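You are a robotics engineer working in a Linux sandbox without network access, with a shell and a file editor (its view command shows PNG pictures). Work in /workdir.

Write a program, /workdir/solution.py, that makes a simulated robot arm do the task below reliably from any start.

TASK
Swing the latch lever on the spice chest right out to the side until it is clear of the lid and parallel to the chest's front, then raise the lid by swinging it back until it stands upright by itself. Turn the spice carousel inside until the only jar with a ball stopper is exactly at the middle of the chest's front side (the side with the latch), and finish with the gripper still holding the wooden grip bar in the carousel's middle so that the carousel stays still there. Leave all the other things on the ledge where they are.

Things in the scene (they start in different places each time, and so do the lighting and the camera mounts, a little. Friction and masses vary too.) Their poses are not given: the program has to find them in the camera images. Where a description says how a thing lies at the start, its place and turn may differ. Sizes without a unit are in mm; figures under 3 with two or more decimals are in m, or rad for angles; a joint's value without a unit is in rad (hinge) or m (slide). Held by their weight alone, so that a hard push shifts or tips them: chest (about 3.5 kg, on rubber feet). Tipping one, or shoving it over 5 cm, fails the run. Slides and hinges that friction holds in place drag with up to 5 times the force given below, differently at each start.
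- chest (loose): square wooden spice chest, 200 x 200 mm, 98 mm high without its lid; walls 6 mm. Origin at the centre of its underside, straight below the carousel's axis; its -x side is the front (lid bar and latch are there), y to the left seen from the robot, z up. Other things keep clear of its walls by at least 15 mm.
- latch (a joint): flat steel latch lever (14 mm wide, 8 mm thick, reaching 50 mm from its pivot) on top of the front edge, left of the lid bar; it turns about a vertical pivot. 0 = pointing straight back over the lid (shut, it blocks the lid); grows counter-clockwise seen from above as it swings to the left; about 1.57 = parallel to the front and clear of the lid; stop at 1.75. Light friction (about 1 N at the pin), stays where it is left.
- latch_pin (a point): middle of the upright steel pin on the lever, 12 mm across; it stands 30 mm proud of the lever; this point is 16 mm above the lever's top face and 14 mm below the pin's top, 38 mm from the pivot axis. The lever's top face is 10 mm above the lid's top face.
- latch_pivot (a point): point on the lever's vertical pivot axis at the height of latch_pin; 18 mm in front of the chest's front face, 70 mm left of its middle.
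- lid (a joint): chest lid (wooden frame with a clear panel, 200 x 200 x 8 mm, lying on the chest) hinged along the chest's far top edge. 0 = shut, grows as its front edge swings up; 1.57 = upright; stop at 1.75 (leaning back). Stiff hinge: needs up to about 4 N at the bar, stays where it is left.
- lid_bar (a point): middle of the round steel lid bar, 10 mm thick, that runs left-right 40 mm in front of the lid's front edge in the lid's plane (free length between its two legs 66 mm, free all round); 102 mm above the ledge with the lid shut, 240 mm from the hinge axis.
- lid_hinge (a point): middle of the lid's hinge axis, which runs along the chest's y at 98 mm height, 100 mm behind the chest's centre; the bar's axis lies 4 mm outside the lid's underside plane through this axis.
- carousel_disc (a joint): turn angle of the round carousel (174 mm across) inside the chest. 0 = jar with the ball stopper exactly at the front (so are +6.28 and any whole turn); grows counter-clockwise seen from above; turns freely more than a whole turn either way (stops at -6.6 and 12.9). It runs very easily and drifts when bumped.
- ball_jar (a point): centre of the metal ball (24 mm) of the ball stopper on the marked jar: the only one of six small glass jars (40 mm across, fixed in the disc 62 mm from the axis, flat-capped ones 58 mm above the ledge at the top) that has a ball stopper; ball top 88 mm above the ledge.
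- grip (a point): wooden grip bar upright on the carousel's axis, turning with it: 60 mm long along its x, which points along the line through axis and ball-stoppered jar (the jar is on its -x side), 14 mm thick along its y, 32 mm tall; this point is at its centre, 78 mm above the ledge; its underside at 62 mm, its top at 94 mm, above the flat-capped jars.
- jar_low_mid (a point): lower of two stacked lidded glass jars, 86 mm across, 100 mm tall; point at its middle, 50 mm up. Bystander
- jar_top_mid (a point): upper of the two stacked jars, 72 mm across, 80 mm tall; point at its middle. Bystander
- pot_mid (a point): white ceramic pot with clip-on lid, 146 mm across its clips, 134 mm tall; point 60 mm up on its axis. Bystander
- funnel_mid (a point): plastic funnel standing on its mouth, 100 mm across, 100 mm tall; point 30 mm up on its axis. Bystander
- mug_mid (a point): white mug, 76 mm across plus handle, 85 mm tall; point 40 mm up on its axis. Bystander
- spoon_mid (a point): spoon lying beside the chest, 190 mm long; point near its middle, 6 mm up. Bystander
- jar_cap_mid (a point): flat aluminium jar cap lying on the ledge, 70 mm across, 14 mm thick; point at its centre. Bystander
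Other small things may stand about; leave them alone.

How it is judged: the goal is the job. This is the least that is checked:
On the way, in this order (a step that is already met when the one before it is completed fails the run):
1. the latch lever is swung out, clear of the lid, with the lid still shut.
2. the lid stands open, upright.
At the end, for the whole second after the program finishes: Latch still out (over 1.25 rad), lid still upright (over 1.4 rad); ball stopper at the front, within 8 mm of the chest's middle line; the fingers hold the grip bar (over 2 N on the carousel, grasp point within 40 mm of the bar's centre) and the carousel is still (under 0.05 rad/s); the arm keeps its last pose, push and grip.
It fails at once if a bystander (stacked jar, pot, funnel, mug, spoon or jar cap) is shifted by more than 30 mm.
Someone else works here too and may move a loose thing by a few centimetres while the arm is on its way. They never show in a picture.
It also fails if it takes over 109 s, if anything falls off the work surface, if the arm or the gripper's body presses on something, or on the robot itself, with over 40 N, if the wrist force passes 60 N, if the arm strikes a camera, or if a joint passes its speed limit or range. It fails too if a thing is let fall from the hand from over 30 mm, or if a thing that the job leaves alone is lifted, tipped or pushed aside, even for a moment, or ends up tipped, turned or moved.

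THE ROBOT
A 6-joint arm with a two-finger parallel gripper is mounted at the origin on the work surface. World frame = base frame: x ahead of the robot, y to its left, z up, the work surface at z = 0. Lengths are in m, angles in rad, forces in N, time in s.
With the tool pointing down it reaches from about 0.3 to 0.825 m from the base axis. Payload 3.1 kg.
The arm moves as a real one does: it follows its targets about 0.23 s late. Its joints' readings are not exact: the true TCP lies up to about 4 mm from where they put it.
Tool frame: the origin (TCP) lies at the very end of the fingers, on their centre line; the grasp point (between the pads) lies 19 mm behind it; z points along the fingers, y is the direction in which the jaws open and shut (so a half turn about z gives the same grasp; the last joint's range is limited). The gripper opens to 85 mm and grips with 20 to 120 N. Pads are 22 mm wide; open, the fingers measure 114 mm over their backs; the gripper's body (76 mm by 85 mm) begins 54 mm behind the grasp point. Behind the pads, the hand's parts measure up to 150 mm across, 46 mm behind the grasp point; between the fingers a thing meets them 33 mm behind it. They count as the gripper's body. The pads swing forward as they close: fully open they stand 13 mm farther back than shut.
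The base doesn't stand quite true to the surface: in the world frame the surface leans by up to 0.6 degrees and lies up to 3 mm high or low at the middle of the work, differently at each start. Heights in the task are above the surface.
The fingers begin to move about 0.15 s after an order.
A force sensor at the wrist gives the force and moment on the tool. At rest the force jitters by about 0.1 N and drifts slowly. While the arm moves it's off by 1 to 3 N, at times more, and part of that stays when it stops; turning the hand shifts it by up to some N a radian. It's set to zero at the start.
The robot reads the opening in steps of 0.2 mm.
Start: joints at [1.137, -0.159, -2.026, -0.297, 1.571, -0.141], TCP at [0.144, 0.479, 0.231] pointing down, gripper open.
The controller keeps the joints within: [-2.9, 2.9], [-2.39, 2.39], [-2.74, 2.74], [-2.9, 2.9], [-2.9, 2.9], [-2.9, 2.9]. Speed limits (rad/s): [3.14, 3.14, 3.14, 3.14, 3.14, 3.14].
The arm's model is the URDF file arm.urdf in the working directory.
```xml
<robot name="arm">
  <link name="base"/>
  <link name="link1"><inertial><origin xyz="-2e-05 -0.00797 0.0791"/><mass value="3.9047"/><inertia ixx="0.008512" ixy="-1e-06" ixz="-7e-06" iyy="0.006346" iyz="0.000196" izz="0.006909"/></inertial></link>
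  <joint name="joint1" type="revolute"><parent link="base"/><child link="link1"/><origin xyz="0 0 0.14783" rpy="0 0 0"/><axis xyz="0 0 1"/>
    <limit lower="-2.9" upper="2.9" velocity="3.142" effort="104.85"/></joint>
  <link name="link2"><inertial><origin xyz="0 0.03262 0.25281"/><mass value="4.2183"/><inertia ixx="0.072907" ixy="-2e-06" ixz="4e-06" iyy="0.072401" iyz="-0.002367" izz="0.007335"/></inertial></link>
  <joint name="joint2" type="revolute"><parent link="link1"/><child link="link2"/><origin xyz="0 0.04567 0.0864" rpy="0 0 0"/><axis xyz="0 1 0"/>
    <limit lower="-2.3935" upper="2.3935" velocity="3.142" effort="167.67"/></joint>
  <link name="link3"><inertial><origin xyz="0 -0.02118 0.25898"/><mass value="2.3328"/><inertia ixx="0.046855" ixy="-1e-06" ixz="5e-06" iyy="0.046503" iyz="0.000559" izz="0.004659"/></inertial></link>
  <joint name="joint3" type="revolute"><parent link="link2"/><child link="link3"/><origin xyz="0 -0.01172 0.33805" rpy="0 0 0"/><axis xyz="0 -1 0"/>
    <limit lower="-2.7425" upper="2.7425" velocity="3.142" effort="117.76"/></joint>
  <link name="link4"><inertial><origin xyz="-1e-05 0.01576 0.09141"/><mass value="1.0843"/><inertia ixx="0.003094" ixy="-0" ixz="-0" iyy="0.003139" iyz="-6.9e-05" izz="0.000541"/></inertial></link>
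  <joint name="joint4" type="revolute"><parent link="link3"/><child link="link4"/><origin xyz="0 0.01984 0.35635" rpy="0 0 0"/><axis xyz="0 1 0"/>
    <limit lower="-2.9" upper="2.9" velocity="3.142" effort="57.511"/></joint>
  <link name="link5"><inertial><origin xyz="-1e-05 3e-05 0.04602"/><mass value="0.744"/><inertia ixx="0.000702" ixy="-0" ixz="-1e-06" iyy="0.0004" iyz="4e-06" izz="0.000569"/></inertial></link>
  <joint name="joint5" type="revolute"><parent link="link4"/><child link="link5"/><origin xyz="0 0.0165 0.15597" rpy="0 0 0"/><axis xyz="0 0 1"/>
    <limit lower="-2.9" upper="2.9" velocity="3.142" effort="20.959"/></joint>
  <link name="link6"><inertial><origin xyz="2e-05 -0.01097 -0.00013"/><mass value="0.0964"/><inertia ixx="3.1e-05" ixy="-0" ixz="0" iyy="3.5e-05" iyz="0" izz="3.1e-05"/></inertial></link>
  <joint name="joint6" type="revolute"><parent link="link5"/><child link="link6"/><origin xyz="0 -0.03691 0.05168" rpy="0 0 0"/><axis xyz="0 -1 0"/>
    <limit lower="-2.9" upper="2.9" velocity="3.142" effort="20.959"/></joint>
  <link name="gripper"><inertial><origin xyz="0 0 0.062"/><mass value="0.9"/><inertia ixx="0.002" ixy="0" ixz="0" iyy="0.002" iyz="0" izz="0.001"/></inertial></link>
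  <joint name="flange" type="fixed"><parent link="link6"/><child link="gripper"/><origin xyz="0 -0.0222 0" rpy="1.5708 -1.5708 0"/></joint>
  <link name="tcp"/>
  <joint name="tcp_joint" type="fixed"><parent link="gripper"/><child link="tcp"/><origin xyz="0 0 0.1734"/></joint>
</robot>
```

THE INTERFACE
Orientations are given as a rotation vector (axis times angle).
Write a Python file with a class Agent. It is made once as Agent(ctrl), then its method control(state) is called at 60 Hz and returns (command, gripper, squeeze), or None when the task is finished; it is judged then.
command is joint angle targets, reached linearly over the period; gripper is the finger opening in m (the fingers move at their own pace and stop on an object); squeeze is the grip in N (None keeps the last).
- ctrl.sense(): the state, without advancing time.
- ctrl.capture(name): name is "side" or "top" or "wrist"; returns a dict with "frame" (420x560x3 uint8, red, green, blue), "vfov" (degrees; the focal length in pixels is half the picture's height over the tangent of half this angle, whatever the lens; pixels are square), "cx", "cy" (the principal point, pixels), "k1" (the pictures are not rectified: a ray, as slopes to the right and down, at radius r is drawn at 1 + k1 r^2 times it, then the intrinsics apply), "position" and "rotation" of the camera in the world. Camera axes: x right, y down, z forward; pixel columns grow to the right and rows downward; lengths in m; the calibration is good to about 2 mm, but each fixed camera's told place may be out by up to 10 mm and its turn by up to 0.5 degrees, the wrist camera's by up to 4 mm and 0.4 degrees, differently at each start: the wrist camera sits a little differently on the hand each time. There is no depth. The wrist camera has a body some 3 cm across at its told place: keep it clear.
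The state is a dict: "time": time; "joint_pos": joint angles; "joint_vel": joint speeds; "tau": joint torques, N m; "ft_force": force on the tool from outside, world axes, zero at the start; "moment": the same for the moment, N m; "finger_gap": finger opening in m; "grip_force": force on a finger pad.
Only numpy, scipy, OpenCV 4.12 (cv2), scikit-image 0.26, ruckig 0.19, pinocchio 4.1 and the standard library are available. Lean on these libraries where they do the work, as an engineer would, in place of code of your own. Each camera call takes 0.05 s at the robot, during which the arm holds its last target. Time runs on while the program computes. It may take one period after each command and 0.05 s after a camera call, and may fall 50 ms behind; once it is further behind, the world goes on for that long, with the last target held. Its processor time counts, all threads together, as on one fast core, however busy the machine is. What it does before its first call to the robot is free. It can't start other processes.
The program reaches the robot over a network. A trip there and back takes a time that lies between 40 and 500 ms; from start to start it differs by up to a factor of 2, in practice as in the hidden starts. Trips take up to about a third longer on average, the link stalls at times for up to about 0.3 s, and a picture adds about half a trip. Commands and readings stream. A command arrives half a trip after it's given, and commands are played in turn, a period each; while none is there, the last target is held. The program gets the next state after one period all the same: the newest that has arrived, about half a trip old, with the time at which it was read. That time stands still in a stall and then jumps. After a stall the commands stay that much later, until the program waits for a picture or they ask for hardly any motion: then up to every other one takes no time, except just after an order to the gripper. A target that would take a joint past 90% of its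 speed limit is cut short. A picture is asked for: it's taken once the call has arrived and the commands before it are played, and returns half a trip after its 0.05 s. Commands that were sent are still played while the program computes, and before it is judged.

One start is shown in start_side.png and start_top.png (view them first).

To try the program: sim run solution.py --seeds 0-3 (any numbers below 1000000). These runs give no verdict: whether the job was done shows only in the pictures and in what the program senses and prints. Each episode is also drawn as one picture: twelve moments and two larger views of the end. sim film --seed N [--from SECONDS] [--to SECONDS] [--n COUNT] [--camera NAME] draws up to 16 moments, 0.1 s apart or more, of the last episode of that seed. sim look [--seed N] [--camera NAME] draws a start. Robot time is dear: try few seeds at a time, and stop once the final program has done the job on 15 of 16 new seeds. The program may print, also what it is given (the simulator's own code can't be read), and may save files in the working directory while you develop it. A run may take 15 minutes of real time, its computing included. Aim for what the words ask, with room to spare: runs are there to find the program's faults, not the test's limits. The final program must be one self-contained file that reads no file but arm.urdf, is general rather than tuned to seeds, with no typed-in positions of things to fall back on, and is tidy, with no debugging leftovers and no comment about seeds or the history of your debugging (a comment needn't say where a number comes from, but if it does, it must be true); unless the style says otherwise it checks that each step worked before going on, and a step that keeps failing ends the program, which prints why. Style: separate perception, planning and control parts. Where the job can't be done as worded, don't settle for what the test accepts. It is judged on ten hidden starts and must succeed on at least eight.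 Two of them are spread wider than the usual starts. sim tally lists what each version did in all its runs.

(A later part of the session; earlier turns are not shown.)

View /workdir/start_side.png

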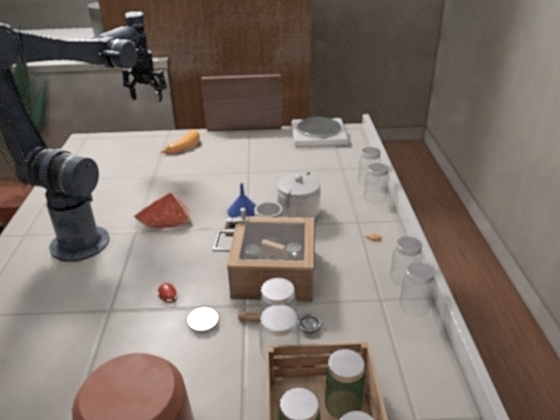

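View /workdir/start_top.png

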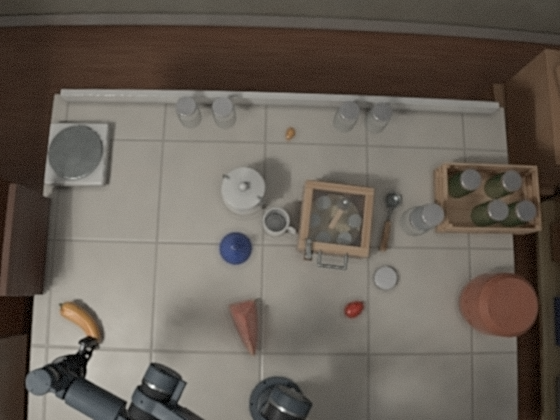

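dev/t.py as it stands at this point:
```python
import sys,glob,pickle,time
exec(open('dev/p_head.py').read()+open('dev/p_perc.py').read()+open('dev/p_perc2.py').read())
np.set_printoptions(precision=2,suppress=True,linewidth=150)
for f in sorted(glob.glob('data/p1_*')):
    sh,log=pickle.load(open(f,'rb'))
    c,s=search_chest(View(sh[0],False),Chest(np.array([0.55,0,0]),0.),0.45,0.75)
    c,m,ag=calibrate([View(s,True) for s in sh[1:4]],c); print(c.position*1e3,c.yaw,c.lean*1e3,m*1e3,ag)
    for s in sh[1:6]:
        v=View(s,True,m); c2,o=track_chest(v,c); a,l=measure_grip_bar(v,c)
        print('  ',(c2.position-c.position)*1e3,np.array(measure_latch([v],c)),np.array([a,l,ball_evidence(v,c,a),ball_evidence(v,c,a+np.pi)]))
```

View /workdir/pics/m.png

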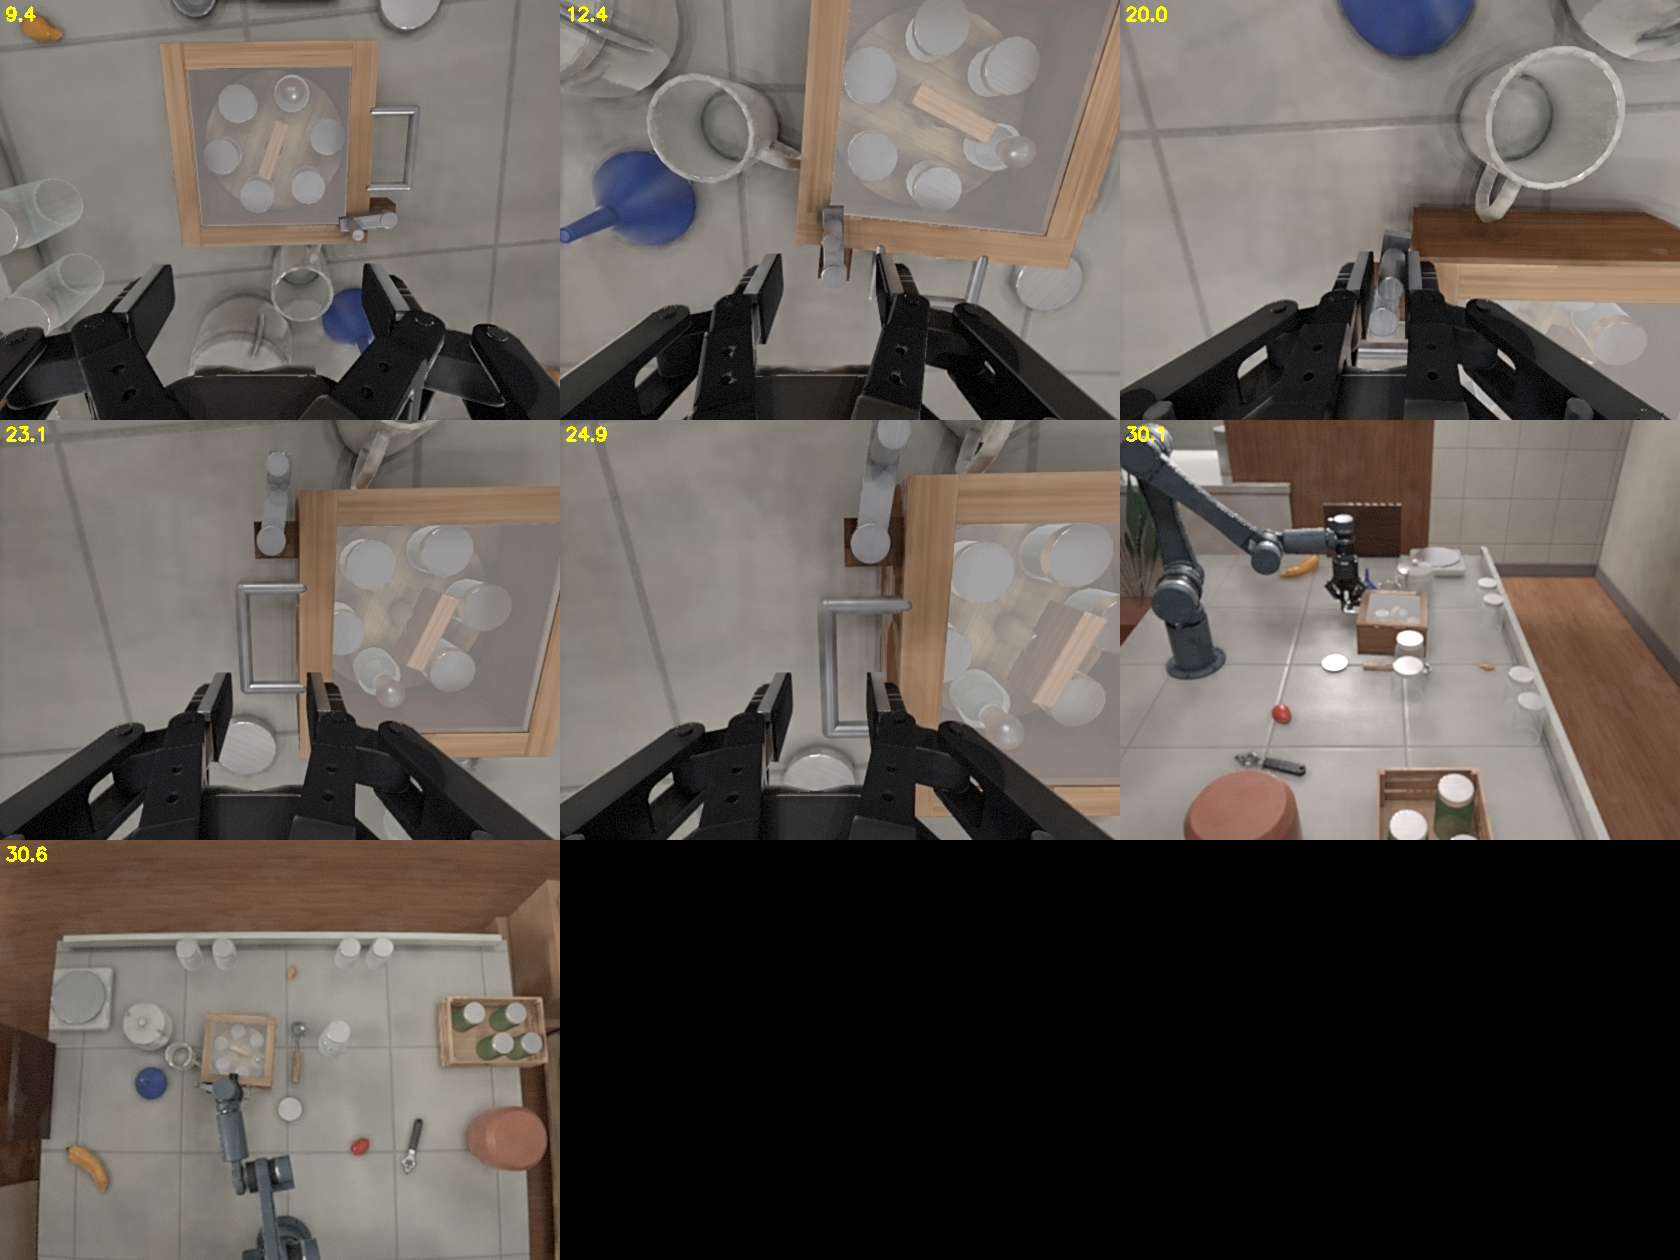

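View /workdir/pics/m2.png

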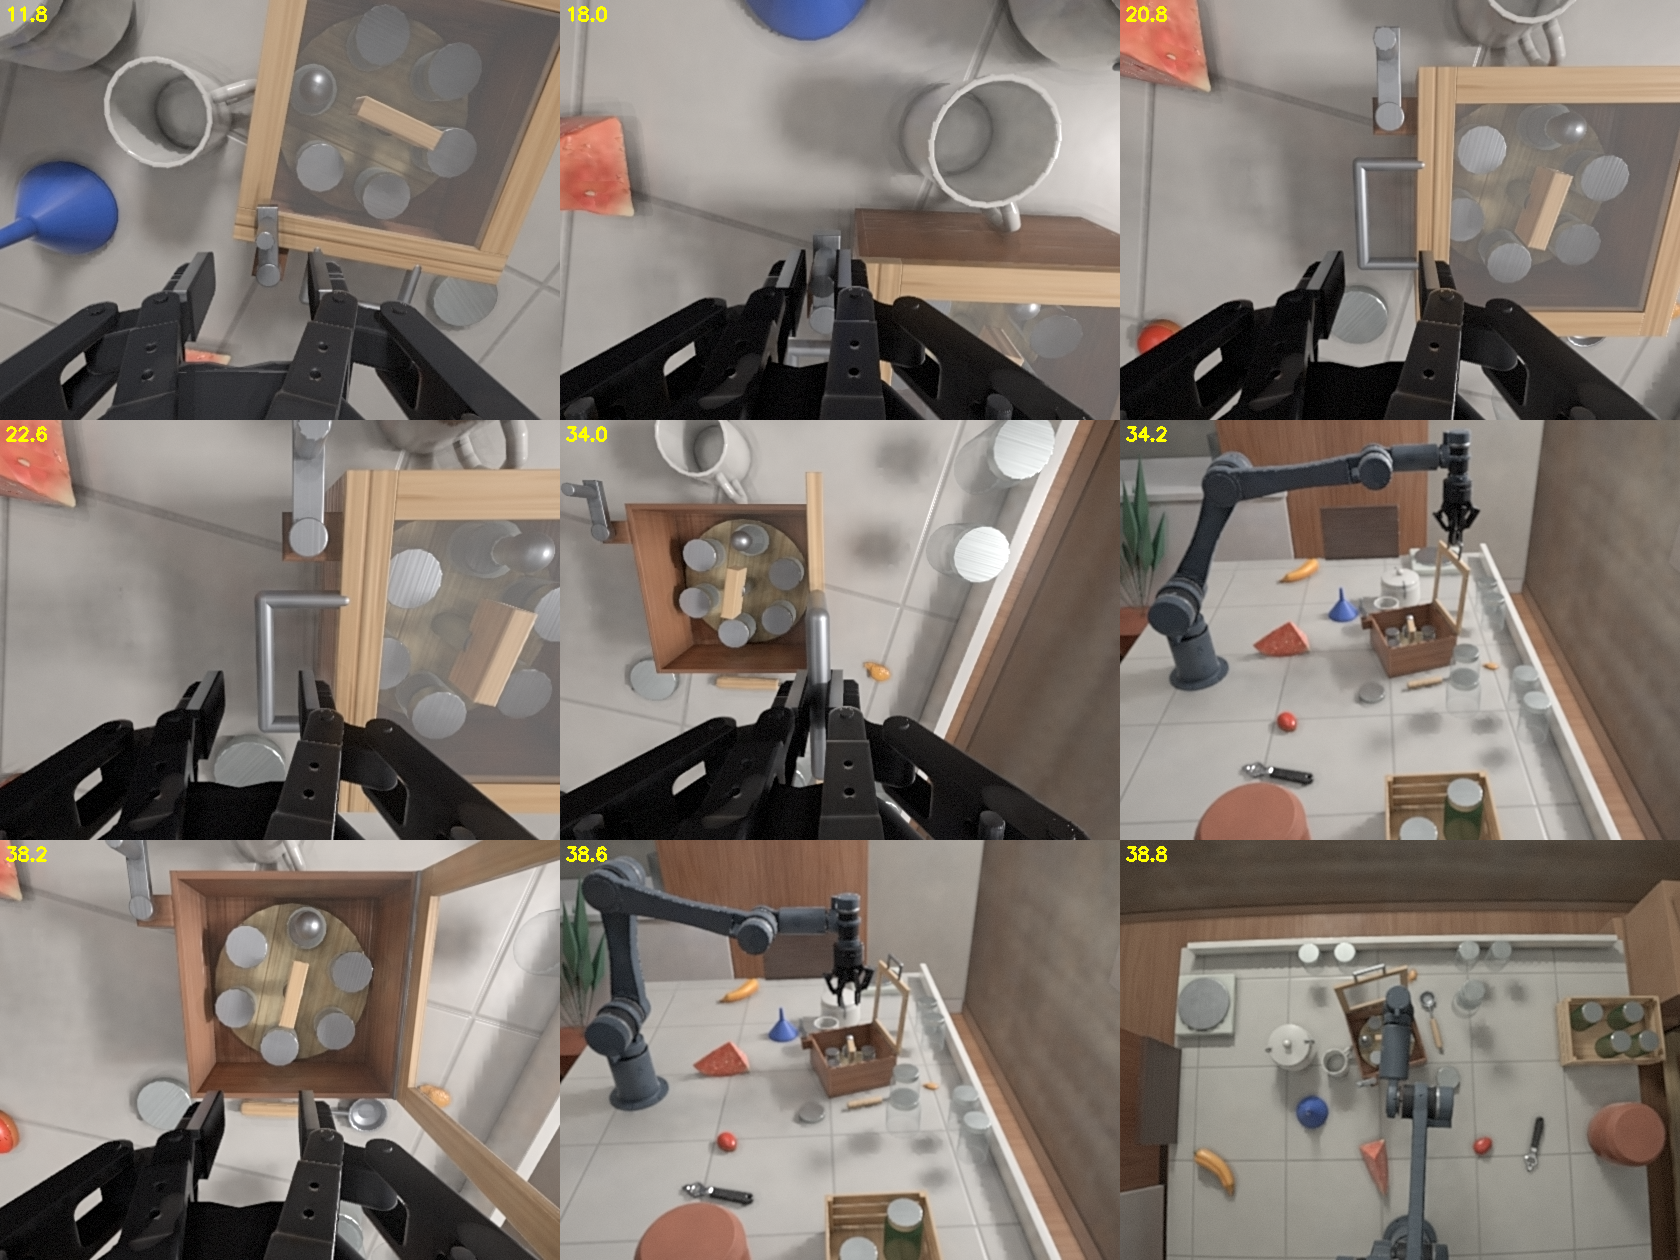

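```bash
cd /workdir; cat > dev/t.py <<'E'
import sys,pickle
exec(open('solution.py').read())
np.set_printoptions(precision=1,suppress=True,linewidth=190)
for f,t0,t1 in (('data/r_1799221531.83.pkl',15.3,21.5),('data/r_1799221541.92.pkl',25,35)):
    sh,log,ch,m=pickle.load(open(f,'rb')); c=Chest(*ch)
    T=np.array([l[0]['time'] for l in log]); Q=np.array([l[0]['joint_pos'] for l in log]); C=np.array([l[1] for l in log]); tau=np.array([l[0]['tau'] for l in log])
    i=np.flatnonzero((T>t0)&(T<t1)); 
    errs=[np.abs(Q[i]-C[i-d])[:,5 if t0<20 else 2].mean() for d in range(60)]; d=int(np.argmin(errs)); print('delay',d)
    k=Kinematics()
    for j in i[::12]: print(f"{T[j]:.2f}",(Q[j]-C[j-d])*1e3,(C[j-d]-C[j-d-1])*60e3,tau[j][:4]-pin.computeGeneralizedGravity(k.model,k.data,Q[j])[:4],log[j][0]['ft_force'])
    for s in sh[1:]:
        if s['name']!='wrist': continue
        try:
            c2,o=track_chest(View(s,True,m),c,s['st']['time']>33); print(round(s['st']['time'],1),c.to_local(c2.position)*1e3,round((c2.yaw-c.yaw)*1e3),len(o.rays),np.mean(abs(o.errors(c2))<0.001))
        except StepFailed as e: print(e)
E
python3 dev/t.py
```

```text
delay 30
15.31 [ 0.4  0.   0.1 -0.2  0.7  0. ] [0. 0. 0. 0. 0. 0.] [-2.7  9.4 -8.3 -2.4] [ 2.9  1.7 -0.2]
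15.53 [-0.2  0.1  0.  -0.  -2.2 -0. ] [0. 0. 0. 0. 0. 0.] [-2.8  9.3 -8.4 -2.5] [ 2.3 -2.8 -0.3]
15.70 [-0.1  0.   0.1 -0.  -2.2  0. ] [0. 0. 0. 0. 0. 0.] [-2.8  9.3 -8.3 -2.5] [ 2.6 -2.5  0. ]
15.92 [-0.1  0.  -0.  -0.  -2.2 -2.5] [ 0.5  0.3  0.3  0.  -0.  -6.3] [-2.   9.8 -8.  -2.4] [ 2.6 -2.5 -0.1]
16.12 [ -0.9   0.5  -0.5  -0.   -2.2 -11.1] [   7.9    4.2    4.8    0.5   -0.  -105. ] [ 2.5  9.1 -5.6 -2.3] [ 2.6 -2.5 -0.3]
16.32 [ -1.1   0.8  -2.1  -0.3  -2.2 -20.5] [  21.1   10.2   11.4    1.2   -0.  -280.2] [ 3.8  9.4 -0.1 -2. ] [ 2.4 -2.5  0.3]
16.51 [ -1.    0.4  -4.9  -0.7 -10.1 -19.8] [  36.8   13.5   15.2    1.6   -0.  -483.2] [ 4.3  9.5  4.1 -1.8] [ 3.3 -4.3  1.8]
16.73 [-10.3  -0.1  -7.7  -0.8 -10.1 -23.9] [  51.7   10.    11.4    1.2   -0.1 -674.9] [ 6.5 10.1  7.7 -1.7] [ 1.4 -5.1  1.4]
16.93 [-13.3  -0.3  -7.3  -1.4 -11.  -12.9] [  62.5   -1.9   -2.    -0.2   -0.1 -826.3] [ 8.1  8.4  5.3 -1.6] [10.7 -5.7 -2.5]
17.11 [-15.8   2.2  -4.5  -2.3 -10.8   6.4] [  66.4  -20.3  -22.6   -2.5   -0.1 -918.1] [ 8.4  0.  -0.3 -1.2] [14.9 -2.8 -3.6]
17.30 [-15.7   7.9   2.   -1.5 -10.2  17.6] [  62.4  -39.8  -44.1   -4.5   -0.1 -939.1] [  6.9 -11.6 -10.   -1.7] [12.3 -0.3 -4.6]
17.51 [-14.1   9.    2.9  -2.   -9.6  12.5] [  51.8  -53.8  -59.1   -5.5   -0.1 -885.9] [  5.5 -11.   -9.6  -1.1] [11.3  1.7 -5. ]
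17.70 [-13.4   9.9   3.9  -1.7  -9.1  20.5] [  37.8  -57.6  -62.7   -5.2   -0.  -763.3] [  4.5 -10.8  -9.5  -1.3] [ 9.1  3.5 -4.1]
17.92 [-12.    9.    3.2  -1.5  -1.1   9.4] [  24.2  -50.3  -54.2   -3.9   -0.  -585.5] [  3.7 -10.3  -9.2  -1.5] [ 7.8  4.2 -3.3]
18.12 [-9.6  9.1  3.2 -1.2 -1.2  9.5] [  13.2  -35.   -37.3   -2.4   -0.  -378.3] [ 3.8 -9.8 -9.  -1.6] [ 5.7  3.4 -2.7]
18.31 [-8.3  9.   3.2 -0.9 -1.1  9.2] [   5.6  -17.2  -18.2   -1.1   -0.  -179. ] [ 3.8 -9.7 -8.9 -1.9] [ 4.9  2.7 -2. ]
18.52 [-7.7  8.5  2.7 -0.7 -1.1  3.3] [  1.1  -3.5  -3.7  -0.2  -0.  -36.1] [ 3.7 -9.6 -8.9 -2. ] [ 4.5  2.9 -1.6]
18.69 [-7.5  8.1  2.3 -0.7 -1.  -0.4] [0. 0. 0. 0. 0. 0.] [ 3.8 -9.6 -8.9 -2.1] [ 4.3  3.2 -1.9]
18.92 [-7.4  8.   2.2 -0.8 -1.  -1.9] [0. 0. 0. 0. 0. 0.] [ 3.8 -9.7 -9.  -2.1] [ 4.4  3.2 -2. ]
19.07 [-7.4  7.9  2.1 -0.7 -1.1 -2.1] [0. 0. 0. 0. 0. 0.] [ 3.8 -9.6 -8.9 -2.1] [ 4.5  2.9 -2. ]
19.31 [-7.4  8.   2.1 -0.7 -1.  -2.2] [0. 0. 0. 0. 0. 0.] [ 3.8 -9.7 -8.9 -2.1] [ 4.5  3.2 -2. ]
19.52 [-7.4  8.   2.2 -0.7 -1.  -2.2] [0. 0. 0. 0. 0. 0.] [ 3.8 -9.7 -8.9 -2. ] [ 4.6  3.  -2. ]
20.07 [-7.4  7.9  2.1 -0.7 -1.1 -2.2] [0. 0. 0. 0. 0. 0.] [ 3.7 -9.7 -8.9 -2.1] [ 4.5  3.2 -1.9]
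20.27 [-7.5  8.   2.1 -0.8 -1.1 -2.2] [0. 0. 0. 0. 0. 0.] [ 3.7 -9.6 -8.9 -2. ] [ 4.5  3.1 -1.9]
20.48 [-6.5  6.4  0.7 -0.4 -1.4 -2.1] [0. 0. 0. 0. 0. 0.] [ 4.  -9.4 -7.6 -2. ] [-0.3  0.1  0. ]
20.68 [-2.4  2.2  0.3 -0.3 -0.5 -2.1] [0. 0. 0. 0. 0. 0.] [ 3.8 -9.  -7.7 -1.7] [-0.5  0.2 -0.3]
20.87 [-0.5  0.5  0.1 -0.4 -0.2 -2.1] [0. 0. 0. 0. 0. 0.] [ 3.9 -9.1 -7.6 -1.4] [-0.8  0.2  0. ]
21.06 [-0.  -7.2 -0.3  8.8 -0.1 -1. ] [  0.  -21.5  13.6  35.1  -0.    0. ] [  3.9 -10.4   8.7   2.9] [-0.9 -0.1 -0.2]
21.27 [  0.1 -11.8   5.2  20.   -0.2  -0.7] [  -0.  -269.   206.5  475.5    0.    -0. ] [ 4.  -8.8  7.6  2.9] [-0.3  0.3  0.1]
21.47 [ 0.1  2.8 -7.3 -9.1 -0.2 -0.7] [   0.  -146.1  156.3  302.4   -0.     0. ] [ 3.3 -7.6  6.8  2.9] [-1.  -0.1  0. ]
4.0 [0. 0. 0.] 0 365 0.9863013698630136
6.7 [-0.  0. -0.] 1 423 0.9881796690307328
9.4 [ 0. -0.  0.] 0 376 0.9840425531914894
12.4 [0.6 0.  0. ] 1 201 0.9253731343283582
the chest's outline is not in the wrist picture
23.1 [-1.   0.2 -0. ] 12 135 1.0
24.9 [-0.3  0.4 -0. ] 11 75 1.0
delay 31
25.02 [ 0.  -0.   0.1 -0.2  0.3  0. ] [0. 0. 0. 0. 0. 0.] [-4.1  8.9 -7.3 -2.7] [1.7 1.  0.2]
25.22 [-0.  -0.   0.1 -0.2  0.4  0. ] [0. 0. 0. 0. 0. 0.] [-4.   8.9 -7.5 -2.4] [ 1.9  1.2 -0. ]
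25.40 [-0.1 -0.   0.1 -0.2  0.3  0. ] [0. 0. 0. 0. 0. 0.] [-4.1  8.8 -7.7 -2.4] [1.9 1.1 0.2]
25.62 [-0.   0.   0.2 -0.2  0.3  0. ] [0. 0. 0. 0. 0. 0.] [-4.1  8.1 -7.6 -1.9] [1.9 1.2 0. ]
25.82 [-0.   0.1  0.1 -0.4  0.3  0. ] [ 0.  -2.1  0.8  2.9  0.   0. ] [-4.   4.4 -6.9 -0.2] [1.8 1.1 0.1]
26.01 [ 0.   1.1 -0.2 -1.6  0.3  0. ] [ 0.1 -8.3  3.1 11.4  0.   0.1] [-3.9 -5.1 -4.7  3.2] [2.6 1.2 0.4]
26.23 [-0.3  1.1 -0.6  0.4  1.6 -0. ] [  0.2 -17.9   6.7  24.6   0.    0.2] [-3.8 -9.5 -0.8  4.3] [14.2  0.3 -5.4]
26.42 [-0.4  0.1 -2.4  2.8  3.2  0.4] [  0.4 -29.8  11.9  41.7   0.    0.4] [-3.3 -9.7  3.6  4.2] [13.5 -0.1 -5.8]
26.62 [-0.5  0.2 -1.4  6.   3.3  0.3] [  2.6 -36.   25.7  61.8   0.    2.6] [ -2.2 -10.3   4.7   3.7] [11.7  0.3 -6. ]
26.80 [-1.3 -0.1 -2.4  7.7  3.3 -0.5] [  4.4 -44.1  38.9  83.1   0.    4.4] [ -0.9 -10.7   6.3   3.2] [ 8.7  0.3 -5.7]
27.02 [-2.1 -2.4 -2.2 13.1  3.3 -1.4] [  4.7 -57.9  47.4 105.4   0.    4.7] [  0.5 -10.9   8.3   2.5] [ 5.4  1.7 -6. ]
27.23 [-2.  -0.2 -4.5  9.7  1.5 -1.8] [  5.1 -69.9  57.9 127.9   0.    5.1] [  4.9 -13.1  14.8   0.3] [-6.3  2.  -5.9]
27.42 [-0.1  1.1 -6.5  7.2 -3.9  0.8] [  6.3 -77.3  72.2 149.6   0.    6.3] [  4.3 -13.   16.9  -0.5] [-10.7   0.2  -5. ]
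27.61 [-0.6  2.  -8.4  6.  -4.1  0.6] [  6.9 -84.3  86.1 170.5   0.    6.9] [  4.3 -12.6  18.1  -0.9] [-14.    0.2  -3.7]
27.82 [-0.8  0.6 -6.6  8.9 -4.1  0.7] [  7.6 -88.6 101.5 190.2   0.    7.6] [  4.3 -12.2  17.4  -0.7] [-13.9  -0.1  -3.3]
28.02 [-0.7  1.4 -6.8  7.3 -4.1  0.8] [ 10.1 -81.3 124.4 205.7   0.1  10.1] [  4.3 -11.7  17.4  -0.8] [-14.2  -0.1  -2.7]
28.21 [-0.7  2.2 -7.3  5.2 -4.1  0.7] [ 13.  -67.7 149.8 217.5   0.1  13. ] [  4.1 -11.3  17.   -0.7] [-14.8   0.3  -2. ]
28.42 [-0.4  1.8 -5.3  6.8 -4.   0.9] [ 17.4 -42.8 179.8 222.7   0.1  17.4] [  4.  -10.   16.4  -0.7] [-15.7  -0.2  -1. ]
28.62 [-0.2  1.8 -4.5  6.4 -4.1  1. ] [ 21.4 -16.7 208.1 224.9   0.1  21.4] [ 3.8 -8.9 15.6 -0.5] [-16.5   0.2   0.4]
28.82 [-0.   1.2 -3.5  5.5 -3.8  1. ] [ 25.5  14.  236.3 222.5   0.2  25.5] [ 3.8 -3.6 14.4 -0. ] [-12.3   1.2  -0.5]
28.99 [-0.2 -2.3 -7.9 -3.1 -2.1  0.2] [ 29.2  45.5 262.7 217.4   0.2  29.2] [ 4.1  4.2 13.3  1.7] [ 5.5  1.7 -9.7]
29.22 [ 0.2  0.5  0.3  2.  -0.6  0.9] [ 32.6  77.2 286.8 209.8   0.2  32.6] [ 4.2  3.3 14.   1.7] [  8.6   1.4 -14.2]
29.42 [ 0.   1.3  0.   2.2 -1.3  1. ] [ 37.6 121.7 311.3 189.8   0.3  37.6] [ 4.1  4.3 14.9  1.1] [  3.7   1.4 -11.1]
29.61 [ 0.4 -1.8 -2.   1.  -3.7  0.6] [ 40.9 158.9 327.7 169.    0.3  40.9] [ 3.7  7.4 12.8  1. ] [-2.6  0.9 -4.7]
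29.82 [ 0.6 -2.5  2.1  2.5 -3.9  0.8] [ 41.  178.4 336.3 158.2   0.3  41. ] [ 3.8 10.  11.   1.1] [-7.9  0.5  0.5]
30.01 [ 0.1 -4.9  0.1  1.  -4.   0.4] [ 39.7 188.9 341.6 153.    0.3  39.7] [ 3.8 11.3 10.   1.2] [-8.4  0.3  3.4]
30.22 [ 0.3 -3.5  3.3  1.9 -4.1  0.7] [ 38.6 200.1 344.5 144.6   0.3  38.6] [ 4.2 12.   9.5  1.3] [-8.4  0.6  3.1]
30.41 [-0.  -5.1  0.5  0.4 -4.2  0.4] [ 36.8 207.  344.5 137.7   0.3  36.8] [ 4.2 11.9  9.2  1.5] [-7.1  0.2  3.3]
30.61 [-0.3 -5.   0.4  0.1 -4.3  0.3] [ 35.  213.2 339.9 126.9   0.2  35. ] [ 4.2 12.   9.   1.6] [-6.6  0.   3.7]
30.82 [ 0.1 -1.4  5.6  1.9 -4.2  0.9] [ 32.6 213.8 332.1 118.5   0.2  32.6] [ 4.3 12.4  8.8  1.7] [-5.1 -0.1  1. ]
31.00 [-0.9 -6.8 -2.8 -0.9 -4.2  0. ] [ 30.1 212.  318.1 106.2   0.2  30.1] [ 4.3 12.2  9.2  1.6] [-5.9 -0.5  2.3]
31.21 [-0.7 -5.1 -0.2 -0.2 -4.3  0.3] [ 27.3 205.3 301.   95.9   0.2  27.3] [ 4.3 12.6  9.   1.7] [-5.7  0.2  2.8]
31.42 [-0.6 -3.7  2.   0.5 -4.3  0.4] [ 24.3 194.2 282.4  88.3   0.2  24.3] [ 4.3 12.7  8.7  1.8] [-5.3 -0.1  3.2]
31.62 [-0.7 -3.9  1.8  0.1 -4.3  0.4] [ 21.3 180.6 258.5  78.1   0.2  21.3] [ 4.3 13.   8.   2.1] [-3.9  0.6  1.3]
31.80 [-1.1 -7.  -2.3 -1.2 -4.4  0.1] [ 18.3 164.  233.6  69.7   0.1  18.3] [ 4.4 13.4  8.   2. ] [-4.7  0.2  2.1]
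32.02 [-0.9 -4.5  1.2 -0.3 -4.4  0.3] [ 15.5 145.4 206.2  61.    0.1  15.5] [ 4.2 13.4  8.   2. ] [-4.3  0.   2.8]
32.21 [-1.  -5.9 -0.5 -0.9 -4.3  0.2] [ 12.8 125.2 176.6  51.4   0.1  12.8] [ 4.3 13.6  7.2  2.1] [-4.2  0.1  1.3]
32.42 [-1.  -5.1  0.5 -0.5 -4.4  0.3] [ 10.3 104.1 146.4  42.3   0.1  10.3] [ 4.2 13.7  7.9  2. ] [-4.7  0.5  3.2]
32.62 [-0.9 -4.1  1.8 -0.6 -4.4  0.3] [  8.   82.9 116.4  33.5   0.1   8. ] [ 4.3 14.9  6.5  2.4] [-4.2  0.   5.1]
32.83 [-1.3 -3.5  2.3 -1.1 -3.   0.1] [ 5.8 62.4 87.6 25.2  0.   5.8] [ 4.3 15.9  5.3  2.7] [-4.   0.2  6.6]
33.02 [-1.3 -4.1  1.5 -1.7 -3.1  0.2] [ 4.  43.3 60.7 17.4  0.   4. ] [ 4.2 16.3  5.5  2.8] [-4.2 -0.1  7. ]
33.23 [-1.3 -3.8  1.8 -1.2 -3.1  0.1] [ 2.5 27.5 42.2 14.8  0.   2.5] [ 4.3 15.9  5.4  2.8] [-3.9 -0.1  6.8]
33.41 [-1.3 -4.   1.  -1.3 -3.   0.1] [ 1.3 14.2 24.1  9.8  0.   1.3] [ 4.3 15.7  5.6  2.7] [-3.8 -0.1  6.2]
33.61 [-1.3 -3.7  1.  -1.2 -3.1  0.1] [ 0.4  5.  10.6  5.6  0.   0.4] [ 4.3 15.5  5.9  2.6] [-4.2  0.   5.8]
34.34 [-1.4 -3.1  1.4 -0.8 -3.1  0.2] [0.1 0.9 4.8 3.9 0.  0.1] [ 4.3 15.3  6.2  2.5] [-4.2 -0.   5.3]
34.54 [-1.2 -2.4  1.  -1.  -2.   0.1] [0. 0. 0. 0. 0. 0.] [ 4.5 13.1  5.9  2.7] [0.4 1.4 0.4]
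34.73 [-0.8 -0.4  1.  -1.  -0.9  0.1] [0. 0. 0. 0. 0. 0.] [ 4.1 12.2  4.8  3.2] [0.7 0.8 0.2]
34.94 [ 0.2 -0.1  0.9 -0.  -0.3  0.1] [0. 0. 0. 0. 0. 0.] [ 3.9 12.5  3.5  2.8] [1.  0.8 0.2]
4.0 [0.  0.1 0. ] 0 313 0.9169329073482428
6.5 [-0.1 -0.  -0. ] 0 428 0.883177570093458
9.0 [ 0.1 -0.  -0. ] 0 430 0.9883720930232558
11.8 [2.1 0.2 0. ] -1 194 0.9742268041237113
the chest's outline is not in the wrist picture
20.8 [ 0.4  0.5 -0. ] 0 141 1.0
22.6 [ 0.7  0.6 -0. ] -1 78 1.0
34.0 [-1.  -0.1 -0. ] -1 117 1.0
38.2 [-0.8 21.1 -0. ] -2 51 1.0
```

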